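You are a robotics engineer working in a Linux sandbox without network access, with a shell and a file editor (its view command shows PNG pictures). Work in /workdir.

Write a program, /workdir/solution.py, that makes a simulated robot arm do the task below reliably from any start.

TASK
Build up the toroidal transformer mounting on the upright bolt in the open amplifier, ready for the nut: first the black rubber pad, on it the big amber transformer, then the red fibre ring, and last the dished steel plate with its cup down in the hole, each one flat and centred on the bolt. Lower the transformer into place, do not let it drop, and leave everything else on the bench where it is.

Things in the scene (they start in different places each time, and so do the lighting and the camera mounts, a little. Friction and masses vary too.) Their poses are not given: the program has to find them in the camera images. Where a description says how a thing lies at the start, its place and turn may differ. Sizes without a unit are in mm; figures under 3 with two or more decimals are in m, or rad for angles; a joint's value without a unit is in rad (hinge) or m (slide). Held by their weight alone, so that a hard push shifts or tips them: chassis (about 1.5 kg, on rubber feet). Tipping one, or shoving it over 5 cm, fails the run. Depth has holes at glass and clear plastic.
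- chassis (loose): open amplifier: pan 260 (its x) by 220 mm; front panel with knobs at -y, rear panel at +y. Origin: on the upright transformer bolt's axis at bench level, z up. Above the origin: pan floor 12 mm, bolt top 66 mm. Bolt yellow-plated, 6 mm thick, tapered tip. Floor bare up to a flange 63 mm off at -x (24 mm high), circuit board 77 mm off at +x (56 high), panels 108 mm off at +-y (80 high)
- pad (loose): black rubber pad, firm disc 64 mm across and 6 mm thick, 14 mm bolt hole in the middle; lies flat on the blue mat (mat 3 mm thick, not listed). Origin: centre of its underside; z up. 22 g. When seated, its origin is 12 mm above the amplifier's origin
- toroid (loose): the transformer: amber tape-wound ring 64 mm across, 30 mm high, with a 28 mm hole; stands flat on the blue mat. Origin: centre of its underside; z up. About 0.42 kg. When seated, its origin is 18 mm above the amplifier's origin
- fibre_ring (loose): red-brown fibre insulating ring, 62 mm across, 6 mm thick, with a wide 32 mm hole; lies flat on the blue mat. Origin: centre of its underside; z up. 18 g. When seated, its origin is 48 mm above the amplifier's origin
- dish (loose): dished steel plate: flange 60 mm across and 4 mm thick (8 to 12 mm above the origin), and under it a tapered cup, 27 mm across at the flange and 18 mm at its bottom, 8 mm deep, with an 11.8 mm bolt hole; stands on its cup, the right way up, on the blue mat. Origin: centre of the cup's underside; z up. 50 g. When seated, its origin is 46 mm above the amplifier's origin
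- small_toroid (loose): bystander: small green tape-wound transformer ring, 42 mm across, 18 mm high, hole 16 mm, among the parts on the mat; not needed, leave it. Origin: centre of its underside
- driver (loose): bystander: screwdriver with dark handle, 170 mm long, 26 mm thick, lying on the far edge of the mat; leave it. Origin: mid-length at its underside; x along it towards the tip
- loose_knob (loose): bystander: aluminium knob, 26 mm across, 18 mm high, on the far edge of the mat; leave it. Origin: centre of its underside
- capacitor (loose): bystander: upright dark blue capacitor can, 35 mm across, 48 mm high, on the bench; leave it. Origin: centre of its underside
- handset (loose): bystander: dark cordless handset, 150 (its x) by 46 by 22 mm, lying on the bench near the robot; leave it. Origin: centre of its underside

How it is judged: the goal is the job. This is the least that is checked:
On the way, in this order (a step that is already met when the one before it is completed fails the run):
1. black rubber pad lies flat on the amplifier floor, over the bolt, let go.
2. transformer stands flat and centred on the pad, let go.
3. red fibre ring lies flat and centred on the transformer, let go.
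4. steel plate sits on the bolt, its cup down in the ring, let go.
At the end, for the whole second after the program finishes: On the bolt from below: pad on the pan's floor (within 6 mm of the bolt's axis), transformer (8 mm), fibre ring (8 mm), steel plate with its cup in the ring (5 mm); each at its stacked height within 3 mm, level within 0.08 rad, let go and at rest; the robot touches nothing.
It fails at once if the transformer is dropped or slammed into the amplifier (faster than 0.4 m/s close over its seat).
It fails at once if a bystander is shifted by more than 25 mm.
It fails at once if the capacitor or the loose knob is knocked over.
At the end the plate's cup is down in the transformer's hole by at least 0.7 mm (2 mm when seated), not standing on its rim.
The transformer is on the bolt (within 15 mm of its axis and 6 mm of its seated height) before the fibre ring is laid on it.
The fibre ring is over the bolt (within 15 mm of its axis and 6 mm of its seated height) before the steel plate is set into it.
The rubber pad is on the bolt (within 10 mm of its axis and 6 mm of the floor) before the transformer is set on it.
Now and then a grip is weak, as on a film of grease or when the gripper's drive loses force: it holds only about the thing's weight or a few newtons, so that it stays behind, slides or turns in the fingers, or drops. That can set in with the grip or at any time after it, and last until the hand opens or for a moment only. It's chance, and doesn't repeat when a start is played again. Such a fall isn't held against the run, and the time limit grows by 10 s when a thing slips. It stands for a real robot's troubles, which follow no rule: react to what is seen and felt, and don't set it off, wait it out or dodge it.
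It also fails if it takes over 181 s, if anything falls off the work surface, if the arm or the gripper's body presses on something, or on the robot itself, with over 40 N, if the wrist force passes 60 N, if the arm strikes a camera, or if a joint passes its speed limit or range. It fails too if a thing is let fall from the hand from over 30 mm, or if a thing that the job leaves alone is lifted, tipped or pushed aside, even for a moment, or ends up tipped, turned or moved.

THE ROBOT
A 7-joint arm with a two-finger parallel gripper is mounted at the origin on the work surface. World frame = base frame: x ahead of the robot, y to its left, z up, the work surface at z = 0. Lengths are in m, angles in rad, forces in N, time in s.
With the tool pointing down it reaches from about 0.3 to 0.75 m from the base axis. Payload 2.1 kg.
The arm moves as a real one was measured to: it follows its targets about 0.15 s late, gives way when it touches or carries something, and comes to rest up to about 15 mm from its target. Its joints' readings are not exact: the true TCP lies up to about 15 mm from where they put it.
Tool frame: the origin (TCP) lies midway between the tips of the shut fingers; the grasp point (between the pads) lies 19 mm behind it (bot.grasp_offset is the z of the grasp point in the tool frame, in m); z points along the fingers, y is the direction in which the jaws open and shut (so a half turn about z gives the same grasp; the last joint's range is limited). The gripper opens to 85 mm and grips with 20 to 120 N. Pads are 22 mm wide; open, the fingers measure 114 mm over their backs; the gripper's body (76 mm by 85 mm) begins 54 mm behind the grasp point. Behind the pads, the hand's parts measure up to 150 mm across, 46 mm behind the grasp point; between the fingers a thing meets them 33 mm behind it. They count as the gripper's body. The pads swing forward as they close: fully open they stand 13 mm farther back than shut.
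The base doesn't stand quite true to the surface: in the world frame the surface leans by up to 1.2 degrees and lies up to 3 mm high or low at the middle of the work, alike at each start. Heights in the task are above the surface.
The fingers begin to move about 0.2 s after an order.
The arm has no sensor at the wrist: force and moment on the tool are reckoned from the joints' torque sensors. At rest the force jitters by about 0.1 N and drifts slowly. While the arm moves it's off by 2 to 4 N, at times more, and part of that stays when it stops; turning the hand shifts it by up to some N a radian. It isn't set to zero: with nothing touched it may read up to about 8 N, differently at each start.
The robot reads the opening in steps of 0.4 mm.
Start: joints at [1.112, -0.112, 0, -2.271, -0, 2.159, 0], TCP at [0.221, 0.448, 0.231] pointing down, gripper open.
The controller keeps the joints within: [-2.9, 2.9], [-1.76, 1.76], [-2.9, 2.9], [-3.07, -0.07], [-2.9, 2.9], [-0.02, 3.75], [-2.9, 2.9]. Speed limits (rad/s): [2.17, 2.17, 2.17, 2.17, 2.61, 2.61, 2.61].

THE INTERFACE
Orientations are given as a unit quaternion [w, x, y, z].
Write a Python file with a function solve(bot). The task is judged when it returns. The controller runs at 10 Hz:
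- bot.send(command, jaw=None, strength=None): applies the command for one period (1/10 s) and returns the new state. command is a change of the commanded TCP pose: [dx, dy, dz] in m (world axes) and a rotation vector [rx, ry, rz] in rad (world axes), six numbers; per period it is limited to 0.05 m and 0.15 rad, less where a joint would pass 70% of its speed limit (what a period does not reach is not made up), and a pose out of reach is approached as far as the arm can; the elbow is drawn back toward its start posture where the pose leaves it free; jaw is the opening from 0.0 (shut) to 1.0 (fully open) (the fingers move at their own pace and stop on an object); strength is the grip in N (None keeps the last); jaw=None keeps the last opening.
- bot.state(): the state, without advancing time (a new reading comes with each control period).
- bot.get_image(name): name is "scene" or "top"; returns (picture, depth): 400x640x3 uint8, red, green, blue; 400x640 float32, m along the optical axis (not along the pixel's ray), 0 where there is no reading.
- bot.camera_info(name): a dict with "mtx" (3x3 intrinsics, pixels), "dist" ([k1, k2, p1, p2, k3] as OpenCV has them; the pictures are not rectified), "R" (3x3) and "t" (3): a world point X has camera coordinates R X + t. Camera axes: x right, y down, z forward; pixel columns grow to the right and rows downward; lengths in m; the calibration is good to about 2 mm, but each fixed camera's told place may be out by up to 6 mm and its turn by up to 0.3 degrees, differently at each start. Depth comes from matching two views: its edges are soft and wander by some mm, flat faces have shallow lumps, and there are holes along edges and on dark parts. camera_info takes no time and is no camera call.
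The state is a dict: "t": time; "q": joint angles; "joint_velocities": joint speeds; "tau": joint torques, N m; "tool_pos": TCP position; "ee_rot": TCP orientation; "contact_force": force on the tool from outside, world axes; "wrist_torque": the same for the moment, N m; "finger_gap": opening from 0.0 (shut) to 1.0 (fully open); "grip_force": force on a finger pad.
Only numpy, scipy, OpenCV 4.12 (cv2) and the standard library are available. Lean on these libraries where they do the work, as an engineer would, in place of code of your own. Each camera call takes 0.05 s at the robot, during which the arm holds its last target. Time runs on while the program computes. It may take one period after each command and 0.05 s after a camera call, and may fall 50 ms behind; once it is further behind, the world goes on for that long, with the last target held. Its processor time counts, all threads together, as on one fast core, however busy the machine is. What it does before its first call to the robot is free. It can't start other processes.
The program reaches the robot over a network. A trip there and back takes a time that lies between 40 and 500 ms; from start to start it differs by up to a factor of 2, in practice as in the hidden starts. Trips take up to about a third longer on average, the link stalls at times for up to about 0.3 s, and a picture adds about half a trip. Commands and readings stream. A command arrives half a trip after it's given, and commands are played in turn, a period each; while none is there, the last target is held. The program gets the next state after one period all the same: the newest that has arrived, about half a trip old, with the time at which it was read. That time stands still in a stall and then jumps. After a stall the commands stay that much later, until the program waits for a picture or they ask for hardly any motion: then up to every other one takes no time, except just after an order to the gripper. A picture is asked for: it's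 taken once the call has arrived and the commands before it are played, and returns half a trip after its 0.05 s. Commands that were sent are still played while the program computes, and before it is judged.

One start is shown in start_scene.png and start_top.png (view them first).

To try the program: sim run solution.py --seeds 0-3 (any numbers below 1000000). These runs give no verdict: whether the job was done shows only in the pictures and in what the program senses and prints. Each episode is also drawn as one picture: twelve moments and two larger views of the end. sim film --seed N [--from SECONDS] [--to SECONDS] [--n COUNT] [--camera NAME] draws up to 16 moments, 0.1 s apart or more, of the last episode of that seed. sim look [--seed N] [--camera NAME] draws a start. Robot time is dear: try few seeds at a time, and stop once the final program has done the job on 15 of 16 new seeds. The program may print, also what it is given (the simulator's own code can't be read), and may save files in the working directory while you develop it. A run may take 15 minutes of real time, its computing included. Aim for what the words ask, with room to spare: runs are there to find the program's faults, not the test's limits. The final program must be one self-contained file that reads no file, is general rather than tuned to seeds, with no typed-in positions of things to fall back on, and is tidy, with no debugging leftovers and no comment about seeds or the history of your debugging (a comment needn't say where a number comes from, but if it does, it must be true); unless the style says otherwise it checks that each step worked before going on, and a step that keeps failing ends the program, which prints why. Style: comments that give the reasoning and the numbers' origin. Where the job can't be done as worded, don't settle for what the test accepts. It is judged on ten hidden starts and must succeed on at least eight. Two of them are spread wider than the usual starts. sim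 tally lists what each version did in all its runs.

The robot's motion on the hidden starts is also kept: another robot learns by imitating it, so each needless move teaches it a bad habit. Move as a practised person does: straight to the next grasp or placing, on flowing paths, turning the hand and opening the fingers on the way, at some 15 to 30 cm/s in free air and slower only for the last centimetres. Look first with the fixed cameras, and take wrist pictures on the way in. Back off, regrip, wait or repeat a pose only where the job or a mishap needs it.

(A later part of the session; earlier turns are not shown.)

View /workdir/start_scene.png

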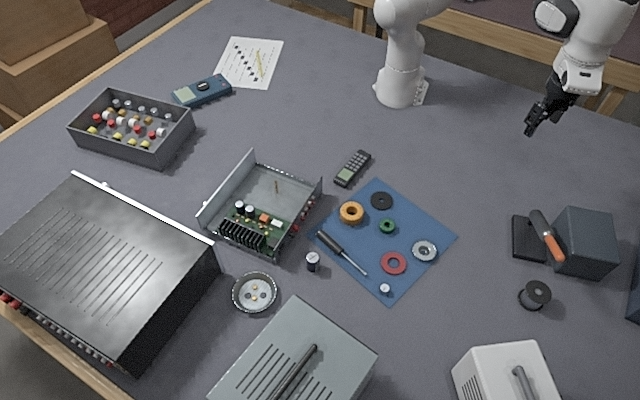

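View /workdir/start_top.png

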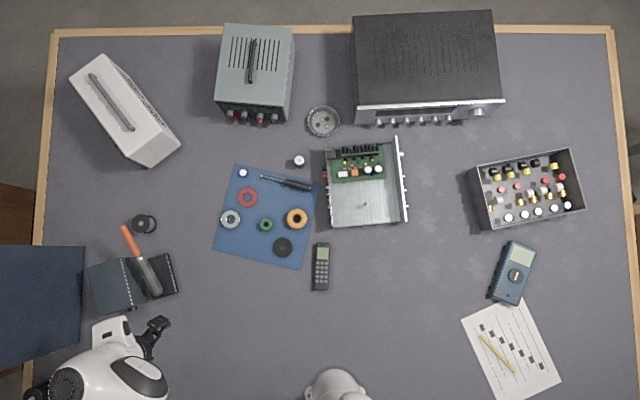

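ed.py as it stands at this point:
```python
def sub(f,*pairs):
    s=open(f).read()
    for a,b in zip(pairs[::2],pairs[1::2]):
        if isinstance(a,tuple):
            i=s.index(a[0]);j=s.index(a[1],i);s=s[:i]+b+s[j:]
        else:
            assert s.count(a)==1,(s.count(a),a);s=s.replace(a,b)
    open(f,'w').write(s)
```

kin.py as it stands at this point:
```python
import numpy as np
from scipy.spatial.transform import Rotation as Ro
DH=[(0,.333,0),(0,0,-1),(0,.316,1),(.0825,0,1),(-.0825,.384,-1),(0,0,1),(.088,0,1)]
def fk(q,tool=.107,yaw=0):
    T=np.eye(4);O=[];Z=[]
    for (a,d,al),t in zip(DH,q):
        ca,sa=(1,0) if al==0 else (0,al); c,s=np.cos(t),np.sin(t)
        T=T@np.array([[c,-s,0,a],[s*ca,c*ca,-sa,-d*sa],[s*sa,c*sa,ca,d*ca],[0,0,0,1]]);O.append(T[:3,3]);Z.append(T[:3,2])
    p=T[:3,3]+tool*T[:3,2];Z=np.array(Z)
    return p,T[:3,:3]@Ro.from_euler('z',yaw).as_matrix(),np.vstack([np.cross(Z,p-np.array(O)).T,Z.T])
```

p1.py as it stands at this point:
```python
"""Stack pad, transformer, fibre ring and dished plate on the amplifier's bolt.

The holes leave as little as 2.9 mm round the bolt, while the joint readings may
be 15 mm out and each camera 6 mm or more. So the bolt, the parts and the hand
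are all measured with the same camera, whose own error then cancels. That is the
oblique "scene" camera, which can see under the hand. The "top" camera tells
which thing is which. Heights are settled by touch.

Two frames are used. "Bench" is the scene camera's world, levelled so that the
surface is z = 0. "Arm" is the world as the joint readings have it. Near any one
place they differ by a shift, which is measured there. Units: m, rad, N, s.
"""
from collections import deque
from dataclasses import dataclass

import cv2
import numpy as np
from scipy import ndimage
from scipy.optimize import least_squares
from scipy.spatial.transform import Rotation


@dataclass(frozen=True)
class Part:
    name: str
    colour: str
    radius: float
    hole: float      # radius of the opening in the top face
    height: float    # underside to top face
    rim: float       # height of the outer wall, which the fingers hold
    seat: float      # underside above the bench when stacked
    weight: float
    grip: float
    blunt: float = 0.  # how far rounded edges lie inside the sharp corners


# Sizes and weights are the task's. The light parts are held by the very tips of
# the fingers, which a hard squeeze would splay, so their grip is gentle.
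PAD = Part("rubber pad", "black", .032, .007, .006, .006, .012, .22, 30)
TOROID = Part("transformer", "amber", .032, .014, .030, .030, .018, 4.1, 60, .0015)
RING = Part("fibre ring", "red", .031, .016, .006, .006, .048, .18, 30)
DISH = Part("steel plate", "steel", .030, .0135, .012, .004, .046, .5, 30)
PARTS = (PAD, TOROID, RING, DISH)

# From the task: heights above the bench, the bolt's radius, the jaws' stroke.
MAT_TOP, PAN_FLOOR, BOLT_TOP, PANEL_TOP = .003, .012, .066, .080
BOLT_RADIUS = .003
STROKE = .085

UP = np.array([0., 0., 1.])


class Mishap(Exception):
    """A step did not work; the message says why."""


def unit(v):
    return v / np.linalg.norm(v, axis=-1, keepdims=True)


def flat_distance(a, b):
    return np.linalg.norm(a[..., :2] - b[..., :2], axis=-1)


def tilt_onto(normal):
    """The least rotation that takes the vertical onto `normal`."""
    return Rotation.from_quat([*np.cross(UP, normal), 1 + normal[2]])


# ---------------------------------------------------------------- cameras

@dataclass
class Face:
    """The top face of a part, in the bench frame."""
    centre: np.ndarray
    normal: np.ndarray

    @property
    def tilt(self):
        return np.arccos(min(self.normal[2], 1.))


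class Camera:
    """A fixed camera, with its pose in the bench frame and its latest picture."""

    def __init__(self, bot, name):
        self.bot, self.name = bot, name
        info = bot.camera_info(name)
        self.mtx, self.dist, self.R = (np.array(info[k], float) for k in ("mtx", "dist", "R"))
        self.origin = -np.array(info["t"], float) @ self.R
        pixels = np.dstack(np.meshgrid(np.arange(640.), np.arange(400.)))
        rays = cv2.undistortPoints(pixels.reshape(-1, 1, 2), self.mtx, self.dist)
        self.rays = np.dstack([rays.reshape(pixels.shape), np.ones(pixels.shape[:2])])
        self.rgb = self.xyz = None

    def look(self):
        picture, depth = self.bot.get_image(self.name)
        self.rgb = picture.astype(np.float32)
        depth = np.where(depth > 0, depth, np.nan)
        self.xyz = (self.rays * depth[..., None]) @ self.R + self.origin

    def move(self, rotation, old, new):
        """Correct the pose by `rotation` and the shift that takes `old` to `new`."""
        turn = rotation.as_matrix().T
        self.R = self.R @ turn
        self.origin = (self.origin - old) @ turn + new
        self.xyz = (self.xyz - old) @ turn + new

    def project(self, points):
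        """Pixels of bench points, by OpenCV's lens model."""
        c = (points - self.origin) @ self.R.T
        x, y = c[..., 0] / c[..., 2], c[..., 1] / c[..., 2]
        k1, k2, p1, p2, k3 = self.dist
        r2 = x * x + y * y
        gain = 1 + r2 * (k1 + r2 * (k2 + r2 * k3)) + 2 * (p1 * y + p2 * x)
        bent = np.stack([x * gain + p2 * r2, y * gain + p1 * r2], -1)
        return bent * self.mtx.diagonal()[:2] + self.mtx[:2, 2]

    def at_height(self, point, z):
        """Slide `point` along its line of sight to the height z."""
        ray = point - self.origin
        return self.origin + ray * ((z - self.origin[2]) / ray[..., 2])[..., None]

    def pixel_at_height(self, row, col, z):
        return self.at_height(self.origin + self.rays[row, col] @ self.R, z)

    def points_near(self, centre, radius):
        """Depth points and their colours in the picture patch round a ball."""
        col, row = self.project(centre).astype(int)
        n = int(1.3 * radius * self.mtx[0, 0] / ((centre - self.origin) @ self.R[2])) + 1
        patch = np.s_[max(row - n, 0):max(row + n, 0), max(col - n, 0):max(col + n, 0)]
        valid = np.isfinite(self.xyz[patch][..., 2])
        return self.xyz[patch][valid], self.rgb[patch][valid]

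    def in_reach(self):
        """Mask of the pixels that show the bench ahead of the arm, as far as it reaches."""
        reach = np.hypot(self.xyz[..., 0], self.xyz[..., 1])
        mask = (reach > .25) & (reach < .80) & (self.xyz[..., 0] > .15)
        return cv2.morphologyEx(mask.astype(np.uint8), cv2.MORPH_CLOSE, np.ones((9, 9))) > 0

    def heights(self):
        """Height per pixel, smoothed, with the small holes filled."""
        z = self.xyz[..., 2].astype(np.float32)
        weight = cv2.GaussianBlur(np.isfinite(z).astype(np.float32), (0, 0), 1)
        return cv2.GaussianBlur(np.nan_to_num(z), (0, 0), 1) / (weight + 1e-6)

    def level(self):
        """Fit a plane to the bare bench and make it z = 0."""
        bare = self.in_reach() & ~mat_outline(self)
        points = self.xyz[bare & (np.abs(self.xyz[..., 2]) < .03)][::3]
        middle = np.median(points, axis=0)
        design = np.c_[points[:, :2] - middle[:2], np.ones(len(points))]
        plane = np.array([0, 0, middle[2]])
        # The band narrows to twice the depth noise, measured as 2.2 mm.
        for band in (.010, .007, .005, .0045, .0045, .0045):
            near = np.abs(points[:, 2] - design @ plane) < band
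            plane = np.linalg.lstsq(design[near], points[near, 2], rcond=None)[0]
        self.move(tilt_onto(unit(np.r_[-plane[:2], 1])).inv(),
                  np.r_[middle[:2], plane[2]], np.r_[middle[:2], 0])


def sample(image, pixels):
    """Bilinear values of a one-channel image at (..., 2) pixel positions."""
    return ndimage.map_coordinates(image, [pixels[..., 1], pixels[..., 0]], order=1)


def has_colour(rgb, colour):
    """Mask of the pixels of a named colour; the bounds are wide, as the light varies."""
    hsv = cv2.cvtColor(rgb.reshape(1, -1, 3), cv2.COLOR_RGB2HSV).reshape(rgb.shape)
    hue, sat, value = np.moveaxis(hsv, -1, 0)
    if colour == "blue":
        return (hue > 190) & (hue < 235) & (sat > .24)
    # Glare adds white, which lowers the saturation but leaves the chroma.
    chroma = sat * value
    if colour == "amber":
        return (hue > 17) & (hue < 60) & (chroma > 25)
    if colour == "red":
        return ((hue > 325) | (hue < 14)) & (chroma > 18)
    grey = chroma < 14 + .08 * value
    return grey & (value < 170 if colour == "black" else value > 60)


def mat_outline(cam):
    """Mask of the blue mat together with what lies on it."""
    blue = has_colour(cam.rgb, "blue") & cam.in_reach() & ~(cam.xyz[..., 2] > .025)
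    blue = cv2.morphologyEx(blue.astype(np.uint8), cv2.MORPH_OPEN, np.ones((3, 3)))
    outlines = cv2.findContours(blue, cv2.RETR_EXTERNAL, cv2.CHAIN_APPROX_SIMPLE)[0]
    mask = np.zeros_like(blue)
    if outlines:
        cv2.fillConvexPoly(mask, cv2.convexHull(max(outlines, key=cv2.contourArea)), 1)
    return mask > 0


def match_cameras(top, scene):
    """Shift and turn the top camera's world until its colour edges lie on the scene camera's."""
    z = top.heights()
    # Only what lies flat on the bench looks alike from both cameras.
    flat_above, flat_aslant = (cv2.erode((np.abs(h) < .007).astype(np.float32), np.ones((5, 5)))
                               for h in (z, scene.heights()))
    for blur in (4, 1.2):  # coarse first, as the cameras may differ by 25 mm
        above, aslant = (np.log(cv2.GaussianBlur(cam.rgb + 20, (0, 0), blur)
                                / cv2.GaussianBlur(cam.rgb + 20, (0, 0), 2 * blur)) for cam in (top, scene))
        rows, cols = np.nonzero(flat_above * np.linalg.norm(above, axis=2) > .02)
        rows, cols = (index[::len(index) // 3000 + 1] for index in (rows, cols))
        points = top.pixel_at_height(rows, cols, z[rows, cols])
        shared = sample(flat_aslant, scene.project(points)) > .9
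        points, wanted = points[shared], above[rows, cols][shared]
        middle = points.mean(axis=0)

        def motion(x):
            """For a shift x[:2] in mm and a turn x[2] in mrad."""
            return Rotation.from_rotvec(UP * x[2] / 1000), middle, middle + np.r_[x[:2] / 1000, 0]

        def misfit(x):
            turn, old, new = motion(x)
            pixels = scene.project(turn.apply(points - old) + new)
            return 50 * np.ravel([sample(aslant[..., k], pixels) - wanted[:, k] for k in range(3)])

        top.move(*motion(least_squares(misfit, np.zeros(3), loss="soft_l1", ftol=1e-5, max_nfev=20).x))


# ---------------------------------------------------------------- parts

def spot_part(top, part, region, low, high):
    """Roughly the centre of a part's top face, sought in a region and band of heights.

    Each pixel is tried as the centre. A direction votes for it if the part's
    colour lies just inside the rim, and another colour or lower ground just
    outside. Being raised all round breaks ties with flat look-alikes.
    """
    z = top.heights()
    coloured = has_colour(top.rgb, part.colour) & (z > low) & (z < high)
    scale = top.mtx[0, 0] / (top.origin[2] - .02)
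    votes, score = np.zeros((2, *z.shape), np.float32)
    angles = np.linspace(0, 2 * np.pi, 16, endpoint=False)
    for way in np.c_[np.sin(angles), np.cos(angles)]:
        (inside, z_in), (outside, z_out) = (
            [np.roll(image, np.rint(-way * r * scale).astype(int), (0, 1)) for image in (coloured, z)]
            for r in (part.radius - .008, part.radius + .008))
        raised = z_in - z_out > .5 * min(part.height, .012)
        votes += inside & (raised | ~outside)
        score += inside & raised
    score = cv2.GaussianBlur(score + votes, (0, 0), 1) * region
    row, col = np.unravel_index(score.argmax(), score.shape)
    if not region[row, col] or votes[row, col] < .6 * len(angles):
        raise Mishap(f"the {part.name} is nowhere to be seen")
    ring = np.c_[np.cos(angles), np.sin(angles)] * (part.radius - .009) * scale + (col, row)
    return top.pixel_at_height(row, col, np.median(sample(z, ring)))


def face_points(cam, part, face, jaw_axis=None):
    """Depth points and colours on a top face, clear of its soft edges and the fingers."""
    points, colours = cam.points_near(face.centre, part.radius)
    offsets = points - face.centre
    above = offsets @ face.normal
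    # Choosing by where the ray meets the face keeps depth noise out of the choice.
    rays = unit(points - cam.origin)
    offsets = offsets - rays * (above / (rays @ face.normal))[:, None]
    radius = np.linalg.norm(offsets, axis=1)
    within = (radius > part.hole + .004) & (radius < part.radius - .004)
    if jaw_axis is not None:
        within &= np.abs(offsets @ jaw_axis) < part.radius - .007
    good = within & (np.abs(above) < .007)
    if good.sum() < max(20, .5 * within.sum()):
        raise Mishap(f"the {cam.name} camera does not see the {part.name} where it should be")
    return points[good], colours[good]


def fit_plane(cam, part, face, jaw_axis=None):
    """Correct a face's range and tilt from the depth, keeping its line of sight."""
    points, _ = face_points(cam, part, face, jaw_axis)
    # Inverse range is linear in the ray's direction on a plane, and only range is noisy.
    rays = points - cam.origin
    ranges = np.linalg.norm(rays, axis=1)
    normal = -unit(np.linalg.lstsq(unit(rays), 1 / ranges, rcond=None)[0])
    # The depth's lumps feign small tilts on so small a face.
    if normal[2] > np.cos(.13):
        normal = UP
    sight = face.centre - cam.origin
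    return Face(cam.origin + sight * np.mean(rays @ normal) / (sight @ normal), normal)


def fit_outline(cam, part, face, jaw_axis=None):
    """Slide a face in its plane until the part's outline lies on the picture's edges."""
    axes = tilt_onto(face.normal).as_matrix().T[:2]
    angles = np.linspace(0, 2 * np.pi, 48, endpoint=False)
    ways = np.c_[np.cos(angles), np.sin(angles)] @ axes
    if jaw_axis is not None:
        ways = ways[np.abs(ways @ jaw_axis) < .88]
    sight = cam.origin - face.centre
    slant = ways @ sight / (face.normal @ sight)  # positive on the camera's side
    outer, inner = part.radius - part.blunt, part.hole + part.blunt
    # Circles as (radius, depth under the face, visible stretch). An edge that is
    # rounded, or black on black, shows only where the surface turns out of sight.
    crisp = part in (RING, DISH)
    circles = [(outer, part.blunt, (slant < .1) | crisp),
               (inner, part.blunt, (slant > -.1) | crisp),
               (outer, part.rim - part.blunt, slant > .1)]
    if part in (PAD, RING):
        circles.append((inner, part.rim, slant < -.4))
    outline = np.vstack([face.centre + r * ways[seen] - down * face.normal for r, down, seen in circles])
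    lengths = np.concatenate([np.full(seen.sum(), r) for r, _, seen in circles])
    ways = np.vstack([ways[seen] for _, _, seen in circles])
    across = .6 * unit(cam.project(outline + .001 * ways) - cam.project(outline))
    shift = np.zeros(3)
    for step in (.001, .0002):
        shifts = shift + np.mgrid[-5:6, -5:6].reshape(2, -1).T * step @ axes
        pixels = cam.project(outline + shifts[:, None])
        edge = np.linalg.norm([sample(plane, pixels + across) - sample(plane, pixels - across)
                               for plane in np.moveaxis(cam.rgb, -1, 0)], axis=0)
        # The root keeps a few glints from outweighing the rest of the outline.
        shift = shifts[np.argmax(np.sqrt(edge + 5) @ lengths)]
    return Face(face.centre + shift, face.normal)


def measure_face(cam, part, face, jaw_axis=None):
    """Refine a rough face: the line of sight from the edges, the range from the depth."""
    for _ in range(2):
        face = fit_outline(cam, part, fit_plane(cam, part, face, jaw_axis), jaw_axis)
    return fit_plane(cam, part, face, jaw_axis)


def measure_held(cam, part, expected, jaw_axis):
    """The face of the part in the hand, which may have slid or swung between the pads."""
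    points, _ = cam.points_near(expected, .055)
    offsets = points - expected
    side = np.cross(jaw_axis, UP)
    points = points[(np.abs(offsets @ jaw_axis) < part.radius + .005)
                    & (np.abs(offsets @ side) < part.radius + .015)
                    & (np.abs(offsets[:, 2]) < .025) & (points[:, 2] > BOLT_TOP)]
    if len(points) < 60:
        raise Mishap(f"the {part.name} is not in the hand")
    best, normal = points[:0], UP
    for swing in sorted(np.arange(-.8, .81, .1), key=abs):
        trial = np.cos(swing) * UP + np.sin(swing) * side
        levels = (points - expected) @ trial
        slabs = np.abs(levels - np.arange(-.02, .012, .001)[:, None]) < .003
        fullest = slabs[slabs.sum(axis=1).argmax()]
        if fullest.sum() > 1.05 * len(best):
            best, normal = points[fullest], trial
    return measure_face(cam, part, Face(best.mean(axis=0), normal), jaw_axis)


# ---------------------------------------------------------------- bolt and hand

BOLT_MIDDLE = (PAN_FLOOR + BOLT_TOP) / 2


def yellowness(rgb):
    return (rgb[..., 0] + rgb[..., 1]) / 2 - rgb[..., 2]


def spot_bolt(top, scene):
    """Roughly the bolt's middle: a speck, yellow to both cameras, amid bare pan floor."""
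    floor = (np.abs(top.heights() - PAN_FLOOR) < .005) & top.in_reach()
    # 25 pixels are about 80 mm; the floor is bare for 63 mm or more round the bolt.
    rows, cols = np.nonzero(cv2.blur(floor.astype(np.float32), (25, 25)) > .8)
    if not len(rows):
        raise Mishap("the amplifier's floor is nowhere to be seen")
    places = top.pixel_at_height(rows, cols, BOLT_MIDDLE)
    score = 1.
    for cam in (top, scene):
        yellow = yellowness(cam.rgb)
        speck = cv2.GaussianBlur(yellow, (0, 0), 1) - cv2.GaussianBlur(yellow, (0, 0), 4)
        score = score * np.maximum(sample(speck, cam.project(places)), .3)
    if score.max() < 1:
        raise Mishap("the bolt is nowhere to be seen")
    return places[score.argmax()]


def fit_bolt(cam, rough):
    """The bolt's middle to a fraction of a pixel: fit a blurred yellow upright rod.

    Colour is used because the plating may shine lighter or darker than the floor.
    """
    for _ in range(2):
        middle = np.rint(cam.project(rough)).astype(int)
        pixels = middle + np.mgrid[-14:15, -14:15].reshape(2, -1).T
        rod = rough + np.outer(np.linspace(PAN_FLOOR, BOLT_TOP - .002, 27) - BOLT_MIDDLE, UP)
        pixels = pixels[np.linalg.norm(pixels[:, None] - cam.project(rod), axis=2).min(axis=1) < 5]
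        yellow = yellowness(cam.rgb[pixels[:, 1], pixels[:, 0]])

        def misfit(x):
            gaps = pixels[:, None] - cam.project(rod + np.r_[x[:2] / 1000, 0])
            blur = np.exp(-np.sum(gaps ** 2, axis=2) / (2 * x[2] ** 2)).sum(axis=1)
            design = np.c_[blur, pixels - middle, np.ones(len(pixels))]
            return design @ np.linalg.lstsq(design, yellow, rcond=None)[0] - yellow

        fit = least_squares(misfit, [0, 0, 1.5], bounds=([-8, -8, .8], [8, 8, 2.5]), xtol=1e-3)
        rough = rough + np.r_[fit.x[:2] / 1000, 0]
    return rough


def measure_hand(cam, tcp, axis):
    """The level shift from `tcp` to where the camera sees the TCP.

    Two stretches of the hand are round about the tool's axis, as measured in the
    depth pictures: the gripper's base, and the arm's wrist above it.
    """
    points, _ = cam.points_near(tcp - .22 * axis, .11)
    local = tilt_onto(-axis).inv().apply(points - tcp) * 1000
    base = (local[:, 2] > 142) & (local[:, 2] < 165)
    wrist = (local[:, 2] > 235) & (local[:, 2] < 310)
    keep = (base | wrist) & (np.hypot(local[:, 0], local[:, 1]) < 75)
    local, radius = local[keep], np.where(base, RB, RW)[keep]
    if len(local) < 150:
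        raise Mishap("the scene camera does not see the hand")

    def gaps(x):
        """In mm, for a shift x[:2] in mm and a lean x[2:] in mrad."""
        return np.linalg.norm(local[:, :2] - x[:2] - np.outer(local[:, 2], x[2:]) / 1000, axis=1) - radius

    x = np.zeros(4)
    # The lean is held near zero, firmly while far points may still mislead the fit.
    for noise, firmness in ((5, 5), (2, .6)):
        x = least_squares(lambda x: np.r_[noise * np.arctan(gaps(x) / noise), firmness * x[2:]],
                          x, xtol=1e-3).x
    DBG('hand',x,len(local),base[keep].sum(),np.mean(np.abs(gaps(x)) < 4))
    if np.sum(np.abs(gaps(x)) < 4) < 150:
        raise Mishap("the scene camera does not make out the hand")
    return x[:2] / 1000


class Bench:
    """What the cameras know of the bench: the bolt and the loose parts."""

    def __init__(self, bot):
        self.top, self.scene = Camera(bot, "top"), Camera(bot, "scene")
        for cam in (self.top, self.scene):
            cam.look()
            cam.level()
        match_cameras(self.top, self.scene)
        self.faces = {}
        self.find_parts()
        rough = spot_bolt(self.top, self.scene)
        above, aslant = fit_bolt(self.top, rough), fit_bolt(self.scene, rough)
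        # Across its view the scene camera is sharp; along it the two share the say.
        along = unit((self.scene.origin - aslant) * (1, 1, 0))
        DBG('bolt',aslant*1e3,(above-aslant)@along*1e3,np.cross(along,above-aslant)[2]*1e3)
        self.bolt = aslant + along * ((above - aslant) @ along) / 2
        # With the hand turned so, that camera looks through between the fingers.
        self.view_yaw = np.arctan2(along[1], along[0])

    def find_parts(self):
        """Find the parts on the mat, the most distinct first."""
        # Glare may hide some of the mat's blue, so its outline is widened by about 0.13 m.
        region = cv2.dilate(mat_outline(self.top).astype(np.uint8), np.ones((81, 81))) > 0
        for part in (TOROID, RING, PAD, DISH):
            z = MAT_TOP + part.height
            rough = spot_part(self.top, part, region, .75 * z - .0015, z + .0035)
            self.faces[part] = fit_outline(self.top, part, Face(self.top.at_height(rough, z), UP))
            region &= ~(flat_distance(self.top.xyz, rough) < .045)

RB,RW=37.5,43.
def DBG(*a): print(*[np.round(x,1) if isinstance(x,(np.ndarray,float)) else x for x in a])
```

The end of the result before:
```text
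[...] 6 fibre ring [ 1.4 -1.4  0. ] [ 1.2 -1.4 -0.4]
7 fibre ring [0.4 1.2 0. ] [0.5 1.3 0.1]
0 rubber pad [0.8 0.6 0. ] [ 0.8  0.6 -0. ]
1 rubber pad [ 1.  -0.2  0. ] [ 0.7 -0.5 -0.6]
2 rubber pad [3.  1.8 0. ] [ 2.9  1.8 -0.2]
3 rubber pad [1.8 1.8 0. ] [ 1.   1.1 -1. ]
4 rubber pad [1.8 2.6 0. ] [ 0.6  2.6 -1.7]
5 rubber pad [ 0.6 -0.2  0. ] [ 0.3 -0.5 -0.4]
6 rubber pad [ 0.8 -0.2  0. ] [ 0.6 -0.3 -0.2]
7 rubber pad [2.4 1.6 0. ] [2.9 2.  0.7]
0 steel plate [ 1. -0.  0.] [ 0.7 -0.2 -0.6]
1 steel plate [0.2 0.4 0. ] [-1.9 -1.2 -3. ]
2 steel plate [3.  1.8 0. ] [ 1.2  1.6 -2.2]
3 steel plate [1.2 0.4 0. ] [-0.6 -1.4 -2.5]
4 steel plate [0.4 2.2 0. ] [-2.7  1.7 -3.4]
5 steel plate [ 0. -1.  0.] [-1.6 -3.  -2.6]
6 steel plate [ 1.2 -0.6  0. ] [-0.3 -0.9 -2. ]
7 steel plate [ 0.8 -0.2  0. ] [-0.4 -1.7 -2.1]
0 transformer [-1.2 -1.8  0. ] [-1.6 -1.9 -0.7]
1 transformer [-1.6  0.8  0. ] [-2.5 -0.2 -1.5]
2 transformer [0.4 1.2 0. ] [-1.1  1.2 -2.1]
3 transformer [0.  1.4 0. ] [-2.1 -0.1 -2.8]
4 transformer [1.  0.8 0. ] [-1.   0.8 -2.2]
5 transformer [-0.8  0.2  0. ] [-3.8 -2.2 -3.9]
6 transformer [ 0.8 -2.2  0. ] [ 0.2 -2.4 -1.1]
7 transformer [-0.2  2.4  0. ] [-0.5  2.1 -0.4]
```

```bash
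cd /workdir; cat > e4.py <<'E'
from ed import sub
sub('p1.py',
'60, .0015)','60, .001)',
'        self.find_parts()\n','        self.find_parts()\n        self.match_parts()\n        self.first_heights = self.top.heights()\n',
'\nRB,RW=','''
    def match_parts(self):
        """Finish matching the cameras on the thin parts, whose heights are known exactly."""
        shifts = []
        for part in (PAD, RING, DISH):
            above = self.faces[part].centre
            with suppress(Mishap):  # hidden from the scene camera: the others will do
                aslant = measure_face(self.scene, part, self.faces[part]).centre
                shifts.append(self.scene.at_height(aslant, above[2]) - above)
        DBG('match',np.array(shifts)[:,:2].ravel()*1e3)
        if shifts:
            shift = np.median(shifts, axis=0)
            self.top.move(Rotation.identity(), 0, shift)
            for face in self.faces.values():
                face.centre += shift

    def find_again(self, part):
        """Find a part in the top camera's latest picture after a mishap."""
        top = self.top
        # It is near where it last lay, or else where something new has turned up.
        risen = cv2.blur((top.heights() - self.first_heights > .003).astype(np.float32), (17, 17))
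        places = top.pixel_at_height(*np.indices(risen.shape), top.heights())
        region = (risen > .3) & top.in_reach() | (flat_distance(places, self.faces[part].centre) < .07)
        # Pad and plate are both grey, so the other one is left out.
        for other in {PAD, DISH} - {part} & self.faces.keys():
            region &= flat_distance(places, self.faces[other].centre) > .02
        rough = spot_part(top, part, region, .5 * part.height, BOLT_TOP + .04)
        self.faces[part] = measure_face(top, part, Face(rough, UP))
        DBG('found',self.faces[part].centre*1e3,self.faces[part].tilt*1e3)

    def is_seated(self, cam, part):
        """Whether the camera's latest picture shows the part flat and centred at its height."""
        z = part.seat + part.height
        try:
            face = measure_face(cam, part, Face(np.r_[self.bolt[:2], z], UP))
            _, colours = face_points(cam, part, face)
        except Mishap:
            return False
        DBG('seated',cam.name,part.name,(cam.at_height(face.centre,z)-self.bolt)[:2]*1e3,(face.centre[2]-z)*1e3,face.tilt*1e3,100*has_colour(colours, part.colour).mean())
        # Soft edges make a narrow face read up to 4 mm low.
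        return (-.005 < face.centre[2] - z < .003 and face.tilt < .15
                and flat_distance(cam.at_height(face.centre, z), self.bolt) < .0065
                and has_colour(colours, part.colour).mean() > .4)

    def grasp_yaw(self, part, gap):
        """The hand's turn that leaves the fingers room, as near to the viewing turn as may be."""
        centre = self.faces[part].centre
        top, ground = self.top, centre[2] - part.height
        z = top.heights()
        rows, cols = np.nonzero((z > ground + .0045) & (z < PANEL_TOP + .04))
        things = top.pixel_at_height(rows, cols, z[rows, cols])
        away = flat_distance(things, centre)
        things = things[(away > part.radius + .009) & (away < .12)]
        for gone in self.vacated:
            things = things[flat_distance(things, gone) > .042]
        # Half sizes of the hand, across and along the jaws: fingers low down, linkage higher up.
        half = np.where(things[:, 2:] - ground < .04, (.012, gap / 2 + .015), (.020, .075))

        def merit(yaw):
            local = np.abs(Rotation.from_rotvec(-yaw * UP).as_matrix() @ (things - centre).T).T[:, :2]
            outside = local - half
            room = np.linalg.norm(np.maximum(outside, 0), axis=1) + np.minimum(outside.max(axis=1), 0)
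            # The nearest two points may be noise; 12 mm of room is enough.
            return np.sort(np.r_[room, [.012] * 3])[2] - .002 * abs(yaw - self.view_yaw)

        yaws = self.view_yaw + np.arange(-1.6, 1.61, .1)
        # The last joint stands at about bearing - yaw and must stay within 2.9.
        return max(yaws[np.abs(np.arctan2(centre[1], centre[0]) - yaws) < 2.5], key=merit)


RB,RW=''','        self.faces = {}\n','        self.faces, self.vacated = {}, []\n','from dataclasses','from contextlib import suppress\nfrom dataclasses')
E
python3 e4.py; cat > p2.py <<'E'


# ---------------------------------------------------------------- arm

# Modified Denavit-Hartenberg rows (a, d, twist in quarter turns) of the Franka arm,
# and flange to TCP; together they reproduce the reported pose from the joint angles.
LINKS = ((0, .333, 0), (0, 0, -1), (0, .316, 1), (.0825, 0, 1), (-.0825, .384, -1), (0, 0, 1), (.088, .107, 1))
TOOL_LENGTH = .1734

# The arm behaves as springs, at the joints and at the flange, pulling against dry
# friction in the joints. Friction (N m) and the hand's uncompensated weight were
# fitted to a logged run with these stiffnesses.
JOINT_STIFFNESS = np.diag([40, 30, 50, 25, 35, 25, 10])
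FLANGE_STIFFNESS = np.diag([400, 400, 400, 15, 15, 15])
FRICTION = np.array([.55, .9, .55, .65, .6, 1.05, .45])
HAND_WEIGHT = 1.5

PERIOD = .1
CRUISE = .28       # level speed in free air
CREEP = .018       # speed of meeting a surface
TOUCH_FORCE = 3.0  # above the 1 N or so by which the force wanders in a slow descent


def jacobians(q):
    """Jacobians of the flange and of the TCP."""
    turn, place, axes, origins = np.eye(3), np.zeros(3), [], []
    for (a, d, twist), angle in zip(LINKS, q):
        place = place + a * turn[:, 0]
        turn = turn @ Rotation.from_euler("XZ", [twist * np.pi / 2, angle]).as_matrix()
        place = place + d * turn[:, 2]
        axes.append(turn[:, 2])
        origins.append(place)
    return [np.hstack([np.cross(axes, point - origins), axes]).T
            for point in (place, place + TOOL_LENGTH * turn[:, 2])]


def pointing_down(yaw):
    return Rotation.from_euler("xz", [np.pi, yaw])


def tip_setback(gap):
    """How far behind the TCP the fingertips stand: the pads swing on 57 mm links."""
    return .057 - np.sqrt(.057 ** 2 - (gap / 2 - .005) ** 2)


def ease(u):
    u = np.clip(u, 0, 1)
    return u * u * (3 - 2 * u)


def cruise(t, duration, ramp):
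    """Share of a path covered at time t: ease in over `ramp`, hold the speed, ease out."""
    def area(t):
        u = np.clip(t / ramp, 0, 1)
        return ramp * (u ** 3 - u ** 4 / 2) + np.maximum(t - ramp, 0)
    return (area(t) - area(t - duration + ramp)) / (duration - ramp)


class Arm:
    """Makes the reported TCP follow a wanted pose, in spite of friction and sag."""

    def __init__(self, bot):
        self.bot, self.state = bot, bot.state()
        self.goal, self.goal_turn = self.position, self.turn
        self.load = 0.
        self.held = None
        self.jaw = self.grip = None
        self.drag = np.zeros(7)  # share of each joint's friction pushed against, -1 to 1
        self.trim = np.zeros(6)  # integrated error that this model leaves
        # At the start the arm hangs 1.5 mm below its target.
        self.sent, self.sent_turn = self.goal + .0015 * UP, self.turn
        # A command shows in the readings some four periods later (link and arm lag).
        self.recent = deque([(self.goal, self.goal_turn)] * 5, maxlen=5)

    @property
    def position(self):
        return np.array(self.state["tool_pos"])

    @property
    def turn(self):
        return Rotation.from_quat(np.roll(self.state["ee_rot"], -1))

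    @property
    def gap(self):
        return self.state["finger_gap"] * STROKE

    @property
    def speed(self):
        return np.linalg.norm(jacobians(self.state["q"])[1][:3] @ self.state["joint_velocities"])

    def step(self, goal=None, turn=None, free=True):
        """Spend one period heading for a pose. Errors are worked off only when `free` of contact."""
        goal = self.goal if goal is None else np.array(goal)
        turn = self.goal_turn if turn is None else turn
        flange, tcp = jacobians(self.state["q"])
        motion = np.r_[goal - self.goal, (turn * self.goal_turn.inv()).as_rotvec()]

        # Lag is not error: only what lies beyond all the recent goals counts.
        errors = [np.r_[p - self.position, (r * self.turn.inv()).as_rotvec()] for p, r in self.recent]
        error = free * np.clip(0, np.min(errors, axis=0), np.max(errors, axis=0))
        error = np.clip(error, -ERROR_CAP, ERROR_CAP)
        self.trim += KI * error - self.trim * min(5 * np.linalg.norm(motion[:2]), 1)

        # Friction is taken up fully once a joint has a few mrad to go.
        self.drag = np.clip(self.drag + np.linalg.pinv(tcp) @ (motion + KE * error) / DELTA, -1, 1)
        torque = FRICTION * self.drag + HAND_WEIGHT * flange[2] + self.load * tcp[2]
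        stiffness = JOINT_STIFFNESS + flange.T @ FLANGE_STIFFNESS @ flange
        lead = tcp @ np.linalg.solve(stiffness, torque) + self.trim

        shift = goal + lead[:3] - self.sent
        spin = (Rotation.from_rotvec(lead[3:]) * turn * self.sent_turn.inv()).as_rotvec()
        # Stay inside the controller's limits, as what it cuts off is not made up.
        shift *= .045 / max(np.linalg.norm(shift), .045)
        spin *= .13 / max(np.linalg.norm(spin), .13)
        self.state = self.bot.send(np.r_[shift, spin], jaw=self.jaw, strength=self.grip)
        self.sent, self.sent_turn = self.sent + shift, Rotation.from_rotvec(spin) * self.sent_turn
        self.goal, self.goal_turn = goal, turn
        self.recent.append((goal, turn))
        LOG(self)
        if self.held and self.gap < 2 * self.held.radius - .015:
            raise Mishap(f"the {self.held.name} slipped out of the fingers")

    def travel(self, goal, turn, clear, gap=None):
        """One arch to `goal`: the rise to `clear`, the crossing and the descent overlap."""
        start, start_turn = self.goal, self.goal_turn
        spin = (turn * start_turn.inv()).as_rotvec()
        peak = max(clear, start[2], goal[2])
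        rise, fall = peak - start[2], peak - goal[2]
        rise_time, fall_time = (max(2.6 * np.sqrt(h), 9 * h, PERIOD) for h in (rise, fall))
        ramp = .5
        cross_time = ramp + max(flat_distance(start, goal) / CRUISE, np.linalg.norm(spin) / .9, ramp)
        # The crossing eases in and out, so it covers under 10 mm in the lower half of either end.
        cross_start = .35 * rise_time
        fall_start = max(cross_start + cross_time + .35 - fall_time, 0)
        for t in np.arange(PERIOD, fall_start + fall_time + PERIOD, PERIOD):
            share = cruise(t - cross_start, cross_time, ramp)
            place = start + share * (goal - start)
            place[2] = start[2] + rise * ease(t / rise_time) - fall * ease((t - fall_start) / fall_time)
            if gap is not None and share > .2:
                self.jaw = gap / STROKE
            self.step(place, Rotation.from_rotvec(share * spin) * start_turn)

    def look(self, cam):
        """Take a picture as soon as the arm is slow enough for it to match the readings."""
        for _ in range(8):
            self.step()
            if self.speed < .05:
                break
        cam.look()
        self.state = self.bot.state()
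        PIC(self,cam)

    def descend(self, xy, gate, expected, lowest, tolerance, turn=None):
        """Go down over `xy` until something is touched (True) or `lowest` is reached (False).

        The height `gate` is passed only once the TCP is within `tolerance` of xy.
        The speed falls to a creep by `expected`, where contact is due.
        """
        start, start_turn = self.goal, self.goal_turn
        spin = np.zeros(3) if turn is None else (turn * start_turn.inv()).as_rotvec()
        slide_time = .2 + max(flat_distance(start, xy) / .05, np.linalg.norm(spin) / .5)
        forces = deque([self.state["contact_force"][2]], maxlen=10)
        z, speed, lined_up, arrived = start[2], 0., False, 0
        for t in np.arange(PERIOD, 15, PERIOD):
            # The tolerance widens with time, so friction cannot hold the job up for long.
            lined_up |= flat_distance(self.position, xy) < tolerance * max(1, t - slide_time)
            speed = min(speed + .025, .08, max(3.5 * (z - expected), CREEP))
            if not lined_up:
                speed = min(speed, max(2.5 * (z - gate), 0))
            z = max(z - speed * PERIOD, lowest)
            share = ease(t / slide_time)
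            self.step(np.r_[start[:2] + share * (xy[:2] - start[:2]), z],
                      Rotation.from_rotvec(share * spin) * start_turn)
            force = self.state["contact_force"][2]
            if lined_up and force - np.median(forces) > TOUCH_FORCE and self.speed < .6 * max(speed, CREEP):
                return True
            if self.position[2] - self.recent[0][0][2] > .008:
                return True  # held up, though the force crept up too slowly to stand out
            forces.append(force)
            arrived += z <= lowest
            if arrived and (self.position[2] < lowest + .001 or arrived > 10):
                return False
        raise Mishap("the arm does not get to where it is sent")


ERROR_CAP = np.array([.003, .003, .003, .015, .015, .015])
KI,KE,DELTA=.1,.2,.003
def LOG(a):pass
def PIC(a,c):pass


# ---------------------------------------------------------------- the job

class Offset:
    """Arm frame minus bench frame, per axis, learnt as the job goes on.

    A Gaussian process: about 12 mm in size, and changing by about 1.5 mm in 100 mm,
    as joint and camera errors of some 0.01 rad each would have it.
    """

    def __init__(self):
        self.samples = [[], [], []]

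    def note(self, place, axis, value):
        self.samples[axis].append((*place[:2], value))

    def at(self, place):
        def covariance(a, b):
            return .012 ** 2 * np.exp(-flat_distance(a, b) ** 2 / (2 * .8 ** 2))

        offset = np.zeros(3)
        for axis, noise in enumerate((.001, .001, .0004)):
            if self.samples[axis]:
                known = np.array(self.samples[axis])
                among = covariance(known[:, None], known) + noise ** 2 * np.eye(len(known))
                offset[axis] = covariance(known, place) @ np.linalg.solve(among, known[:, 2])
        return offset


class Job:
    CARRY = PANEL_TOP + .03  # height of the TCP on the way between mat and bolt

    def __init__(self, bot):
        self.bench = Bench(bot)
        self.arm = Arm(bot)
        self.offset = Offset()

    def to_arm(self, place, z):
        return np.r_[place[:2], z] + self.offset.at(place)

    def travel(self, place, z, turn, gap=None):
        self.arm.travel(self.to_arm(place, z), turn, self.to_arm(self.bench.bolt, self.CARRY)[2], gap)

    def sight_hand(self):
        """Take a scene picture and note where it shows the hand."""
        arm = self.arm
        arm.look(self.bench.scene)
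        offset = self.offset.at(arm.position)
        shift = measure_hand(self.bench.scene, arm.position - offset, arm.turn.apply(UP))
        for axis in (0, 1):
            self.offset.note(arm.position, axis, offset[axis] - shift[axis])

    def approach(self, part):
        """Bring the open hand over a part and see where it really is."""
        centre, gap = self.bench.faces[part].centre, 2 * part.radius + .016
        # Until the first touch the hand's height may be 18 mm out.
        margin = .012 if self.offset.samples[2] else .025
        self.travel(centre, max(centre[2] + margin, .036), pointing_down(self.bench.grasp_yaw(part, gap)), gap)
        self.sight_hand()

    def pick(self, part):
        """Grip a part by its rim. Returns the height of its underside above the TCP."""
        arm, centre = self.arm, self.bench.faces[part].centre
        ground = centre[2] - part.height
        wide, shut = tip_setback(arm.gap), tip_setback(2 * part.radius)
        base = self.to_arm(centre, ground)
        doubt = .003 if self.offset.samples[2] else .012
        gate = base[2] + part.height - wide + doubt + .003
        if part in (PAD, RING):
            # Only 6 mm to hold: feel for the ground, then rise as the closing pads swing down.
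            if not arm.descend(base, gate, base[2] - wide + doubt / 2, base[2] - wide - .025, .002):
                raise Mishap(f"found no ground beside the {part.name}")
            touch = arm.position[2]
            DBG('touch',part.name,(touch+wide-base[2])*1e3,(arm.position-base)[:2]*1e3)
            if touch + wide - base[2] > 2 * doubt + .002:
                raise Mishap(f"a finger came down on something beside the {part.name}")
            base[2] = touch + wide
            self.offset.note(centre, 2, base[2] - ground)
            heights = touch + np.array([.001, .002, wide - shut + .0005])
        else:
            # The transformer is held deep, so it can slide a long way and stay in the hand.
            # The tips reach just under the plate's flange, as they will meet the ring below it.
            tips = .004 if part is TOROID else part.height - part.rim - .002
            level = base[2] + tips - shut
            arm.descend(base, gate, level - .003, level, .002)
            heights = [level]
        arm.jaw, arm.grip = 0., part.grip
        gaps = []
        for k in range(20):
            arm.step(np.r_[base[:2], heights[min(k, len(heights) - 1)]], free=False)
            gaps.append(arm.gap)
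            if k > 2 and gaps[-1] < 2 * part.radius + .003 and gaps[-2] - gaps[-1] < .001:
                break
        DBG('grip',arm.gap*1e3,arm.state['grip_force'],'tips',(arm.position[2]+shut-base[2])*1e3,(arm.position-base)[:2]*1e3)
        if abs(arm.gap - 2 * part.radius) > .01:
            raise Mishap(f"the fingers did not close on the {part.name}")
        arm.held, arm.load = part, part.weight
        return base[2] - arm.position[2]

    def place(self, part, underside):
        """Carry the held part over the bolt, line it up by sight, lower it and let go."""
        arm, bench = self.arm, self.bench
        self.travel(bench.bolt, BOLT_TOP + .016 - underside, pointing_down(bench.view_yaw))
        along = np.array([np.cos(bench.view_yaw), np.sin(bench.view_yaw), 0])
        # Should the bolt be missed, it is most likely along the line of sight.
        for nudge in (0, .003, -.003):
            self.sight_hand()
            offset = self.offset.at(bench.bolt)
            expected = arm.position - offset + (underside + part.height) * UP
            face = measure_held(bench.scene, part, expected, arm.turn.apply([0, 1, 0]))
            # Once the pan has been touched the joints give the height better than the
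            # depth does, unless the part has moved in the fingers.
            trusted = part is not PAD and abs(face.centre[2] - expected[2]) < .004
            centre = bench.scene.at_height(face.centre, expected[2]) if trusted else face.centre
            DBG('held',part.name,(face.centre-expected)*1e3,face.tilt*1e3,'move',(bench.bolt-centre)[:2]*1e3)
            seat = arm.position + np.r_[bench.bolt[:2], part.seat + part.height] - centre + nudge * along
            over_tip = seat[2] + BOLT_TOP - part.seat
            touched = arm.descend(seat, over_tip + .004, seat[2] + .001, seat[2] - .015, .001)
            short = arm.position[2] - seat[2]
            DBG('down',touched,(arm.position-seat)*1e3,arm.state['t'])
            if short < BOLT_TOP - part.seat - .01:
                break
            arm.travel(np.r_[seat[:2], over_tip + .016], arm.goal_turn, 0)
        else:
            raise Mishap(f"the {part.name} does not go over the bolt")
        if part is PAD and touched and abs(short) < .004:
            self.offset.note(bench.bolt, 2, arm.position[2] + underside - part.seat)
        self.let_go(part)

    def let_go(self, part):
        """Stop pressing and open just enough to leave the part alone on the way up."""
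        arm = self.arm
        arm.held, arm.load = None, 0.
        rest = np.r_[arm.goal[:2], arm.position[2]]
        arm.step(rest, free=False)
        arm.jaw = (2 * part.radius + .016) / STROKE
        for _ in range(12):
            arm.step(rest, free=False)
            if arm.gap > 2 * part.radius + .002:
                break

    def stand_clear(self):
        """Draw the hand up and back, out of the cameras' way."""
        bearing = unit(self.arm.goal * (1, 1, 0))
        self.arm.travel(.3 * bearing + .2 * UP, self.arm.goal_turn, self.CARRY)

    def seated(self, part):
        """Check the stack in the last scene picture, and failing that from the top."""
        if self.bench.is_seated(self.bench.scene, part):
            return True
        self.arm.look(self.bench.top)
        return self.bench.is_seated(self.bench.top, part)

    def run(self):
        last=None
        for part in PARTS:
            self.approach(part)
            if last:
                self.bench.is_seated(self.bench.scene,last)
                import copy;c=copy.copy(self.bench.top);self.arm.look(c);self.bench.is_seated(c,last)
            self.place(part, self.pick(part))
            self.bench.vacated.append(self.bench.faces.pop(part).centre)
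            last=part
        self.stand_clear()
        for c in (self.bench.scene,self.bench.top):
            self.arm.look(c);self.bench.is_seated(c,last)


def solve(bot):
    try:
        Job(bot).run()
    except Mishap as why:
        print(f"Stopped: {why}.")
E
cat > dbg.py <<'E'

import pickle,sys
_L=[];_P=[];_solve=solve
np.set_printoptions(suppress=True,linewidth=200)
def LOG(a):_L.append(dict(a.state,goal=a.goal,sent=a.sent,e=(a.turn*a.goal_turn.inv()).as_rotvec(),drag=a.drag.copy(),trim=a.trim.copy(),tag=sys._getframe(2).f_code.co_name))
class Rec:
    def __init__(s,b):s.b=b
    def __getattr__(s,k):return getattr(s.b,k)
    def get_image(s,n):
        r=s.b.get_image(n);_P.append((n,r,s.b.state()));return r
def solve(bot):
    I={n:bot.camera_info(n) for n in('top','scene')}
    try:_solve(Rec(bot))
    finally:
        f='data/r%d.pkl'%int(abs(I['top']['t'][0])*1e7);print(f,bot.state()['t']);pickle.dump((I,_L,_P),open(f,'wb'))
E
cat > lg.py <<'E'
import pickle,sys,numpy as np
np.set_printoptions(precision=1,suppress=True,linewidth=200,sign=' ',floatmode='fixed')
I,L,P=pickle.load(open(f'data/r{sys.argv[1]}.pkl','rb'))
for l in L:
    if float(sys.argv[2])<l['t']<float(sys.argv[3]):print('%.2f'%l['t'],l['tag'][:4],'%.1f'%(l['tool_pos'][2]*1e3),(l['tool_pos']-l['goal'])*1e3,(l['e']*1e3).astype(int),(l['sent']-l['goal'])*1e3,l['contact_force'],'%.1f %.0f'%(l['finger_gap']*85,l['grip_force']))
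E
cat > fake.py <<'E'
# offline arm model for tuning the tracker
import numpy as np,dev
from dev import *
from kin import fk
class Bot:
    def __init__(s,fs=1,delay=2,hw=1.5):
        s.q=np.array([1.112,-.112,0,-2.271,0,2.159,0]);s.qc=s.q.copy();s.v=np.zeros(7);s.p,R,_=fk(s.q,.2804);s.R=Rotation.from_matrix(R);s.f=fs*np.array([.6,1,.6,.67,.65,1.1,.48]);s.hw=hw;s.t=0;s.S=deque([s.rd()]*delay,maxlen=delay);s.l=np.zeros(7)
    def rd(s):
        p,R,_=fk(s.q,.2804);return dict(t=s.t,q=s.q.copy(),joint_velocities=s.v.copy(),tool_pos=p,ee_rot=np.roll(Rotation.from_matrix(R).as_quat(),1),contact_force=np.zeros(3),finger_gap=1)
    def state(s):return s.S[0]
    def send(s,c,**k):
        s.p=s.p+c[:3];s.R=Rotation.from_rotvec(c[3:])*s.R;o=s.qc.copy()
        for it in range(3):
            p,R,J=fk(s.qc,.2804);Ji=np.linalg.pinv(J);s.qc=s.qc+Ji@np.r_[s.p-p,(s.R*Rotation.from_matrix(R).inv()).as_rotvec()]-(np.eye(7)-Ji@J)[2]*s.qc[2]*.082*(it<1)
        J=fk(s.q,.107)[2];K=JOINT_STIFFNESS+J.T@FLANGE_STIFFNESS@J;D=np.diag([4,6,5,5,3,2,1])+J.T@np.diag([37]*3+[2]*3)@J;M=np.diag([.3,.7,.3,.25,.1,.1,.1])+3.5*J[:3].T@J[:3]
        h=.02;A=M+h*D
        for i in range(5):
            b=M@s.v+h*(K@(o+(s.qc-o)*(i+1)/5-s.q)-s.hw*J[2])
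            for it in range(12):
                for j in range(7):
                    r=b[j]-A[j]@s.v+A[j,j]*s.v[j];s.v[j]=np.sign(r)*max(abs(r)-h*s.f[j],0)/A[j,j]
            s.q=s.q+h*s.v
        s.t+=.1;s.S.append(s.rd());return s.S[0]
    def look(s):
        for i in range(3):s.send(np.zeros(6))
def trial(par):
    dev.KI,dev.KE,dev.DELTA=par;rng=np.random.default_rng(0);E=[];T=[];U=[]
    for fs,dl in((.8,2),(1,3),(1.3,2),(.8,3)):
        b=Bot(fs,dl);a=Arm(b);log=[];dev.LOG=lambda a:log.append(b.S[-1]['tool_pos'])
        for k in range(4):
            g=np.array([rng.uniform(.4,.65),.22*(-1)**k,.085]);log.clear();p0=a.goal;a.travel(g,pointing_down(rng.uniform(0,1)),.11);a.look(b)
            if k:U.append(max(flat_distance(p,p0) for p in log[:10] if p[2]<.05))
            g[:2]+=rng.normal(0,.002,2);log.clear();a.descend(g,.073,.015,.012,.001);T.append(len(log));E.append([flat_distance(next(p for p in log if p[2]<z),g) for z in(.066,.048,.02)])
    return par,(np.mean(E,0)*1e3).round(1),(np.max(E,0)*1e3).round(1),np.mean(T),max(T),round(np.mean(U)*1e3,1),round(max(U)*1e3,1)
if __name__=='__main__':
    from multiprocessing import Pool
    for r in Pool(4).map(trial,[(a,b,c) for a in(.05,.12,.2) for b,c in((0,.003),(.2,.003),(.4,.003),(.8,.003),(.4,.006),(.8,.006))]):print(*r)
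E
cat p1.py p2.py dbg.py > dev.py; OMP_NUM_THREADS=1 python3 fake.py
```

```text
(0.05, 0, 0.003) [1.2 1.  2.5] [2.2 1.7 3.5] 32.125 45 2.9 3.8
(0.05, 0.2, 0.003) [1.  1.1 2. ] [2.5 2.2 3.2] 24.9375 33 2.0 4.3
(0.05, 0.4, 0.003) [1.  1.2 1.4] [2.2 2.2 2.8] 24.0 35 2.0 4.3
(0.05, 0.8, 0.003) [1.1 1.4 1.3] [2.9 3.6 2.5] 21.75 32 2.3 4.3
(0.05, 0.4, 0.006) [1.  1.2 1.9] [2.6 2.1 3.4] 23.75 31 2.3 4.7
(0.05, 0.8, 0.006) [1.  1.2 1.2] [2.1 2.7 2.8] 23.5625 31 2.3 4.8
(0.12, 0, 0.003) [0.8 1.1 2.7] [1.9 1.8 3.9] 28.4375 37 2.4 3.2
(0.12, 0.2, 0.003) [0.8 1.2 1.9] [1.2 2.4 2.9] 23.5625 30 2.4 5.2
(0.12, 0.4, 0.003) [1.2 1.2 1.3] [2.4 2.9 2.4] 21.625 28 2.3 4.7
(0.12, 0.8, 0.003) [1.2 1.3 1.4] [3.2 3.9 2.1] 23.4375 33 2.6 4.8
(0.12, 0.4, 0.006) [1.4 1.2 1.8] [3.3 2.1 2.9] 22.0625 31 2.6 5.2
(0.12, 0.8, 0.006) [1.2 1.2 1.2] [2.6 3.1 2.7] 22.1875 30 2.6 5.1
(0.2, 0, 0.003) [1.4 1.5 3.1] [3.4 3.5 4.4] 25.5 37 2.4 4.6
(0.2, 0.2, 0.003) [1.4 1.5 1.8] [4.6 3.1 2.8] 23.9375 40 3.1 5.0
(0.2, 0.4, 0.003) [1.6 1.3 1.4] [3.1 2.9 2.5] 22.375 30 2.5 4.6
(0.2, 0.8, 0.003) [1.3 1.4 1.5] [2.5 4.8 3. ] 22.375 33 2.8 4.9
(0.2, 0.4, 0.006) [1.4 1.4 1.7] [3.7 2.3 2.7] 20.8125 26 3.0 5.1
(0.2, 0.8, 0.006) [1.3 1.4 1.5] [2.7 3.1 2.4] 22.6875 31 2.7 5.4
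```

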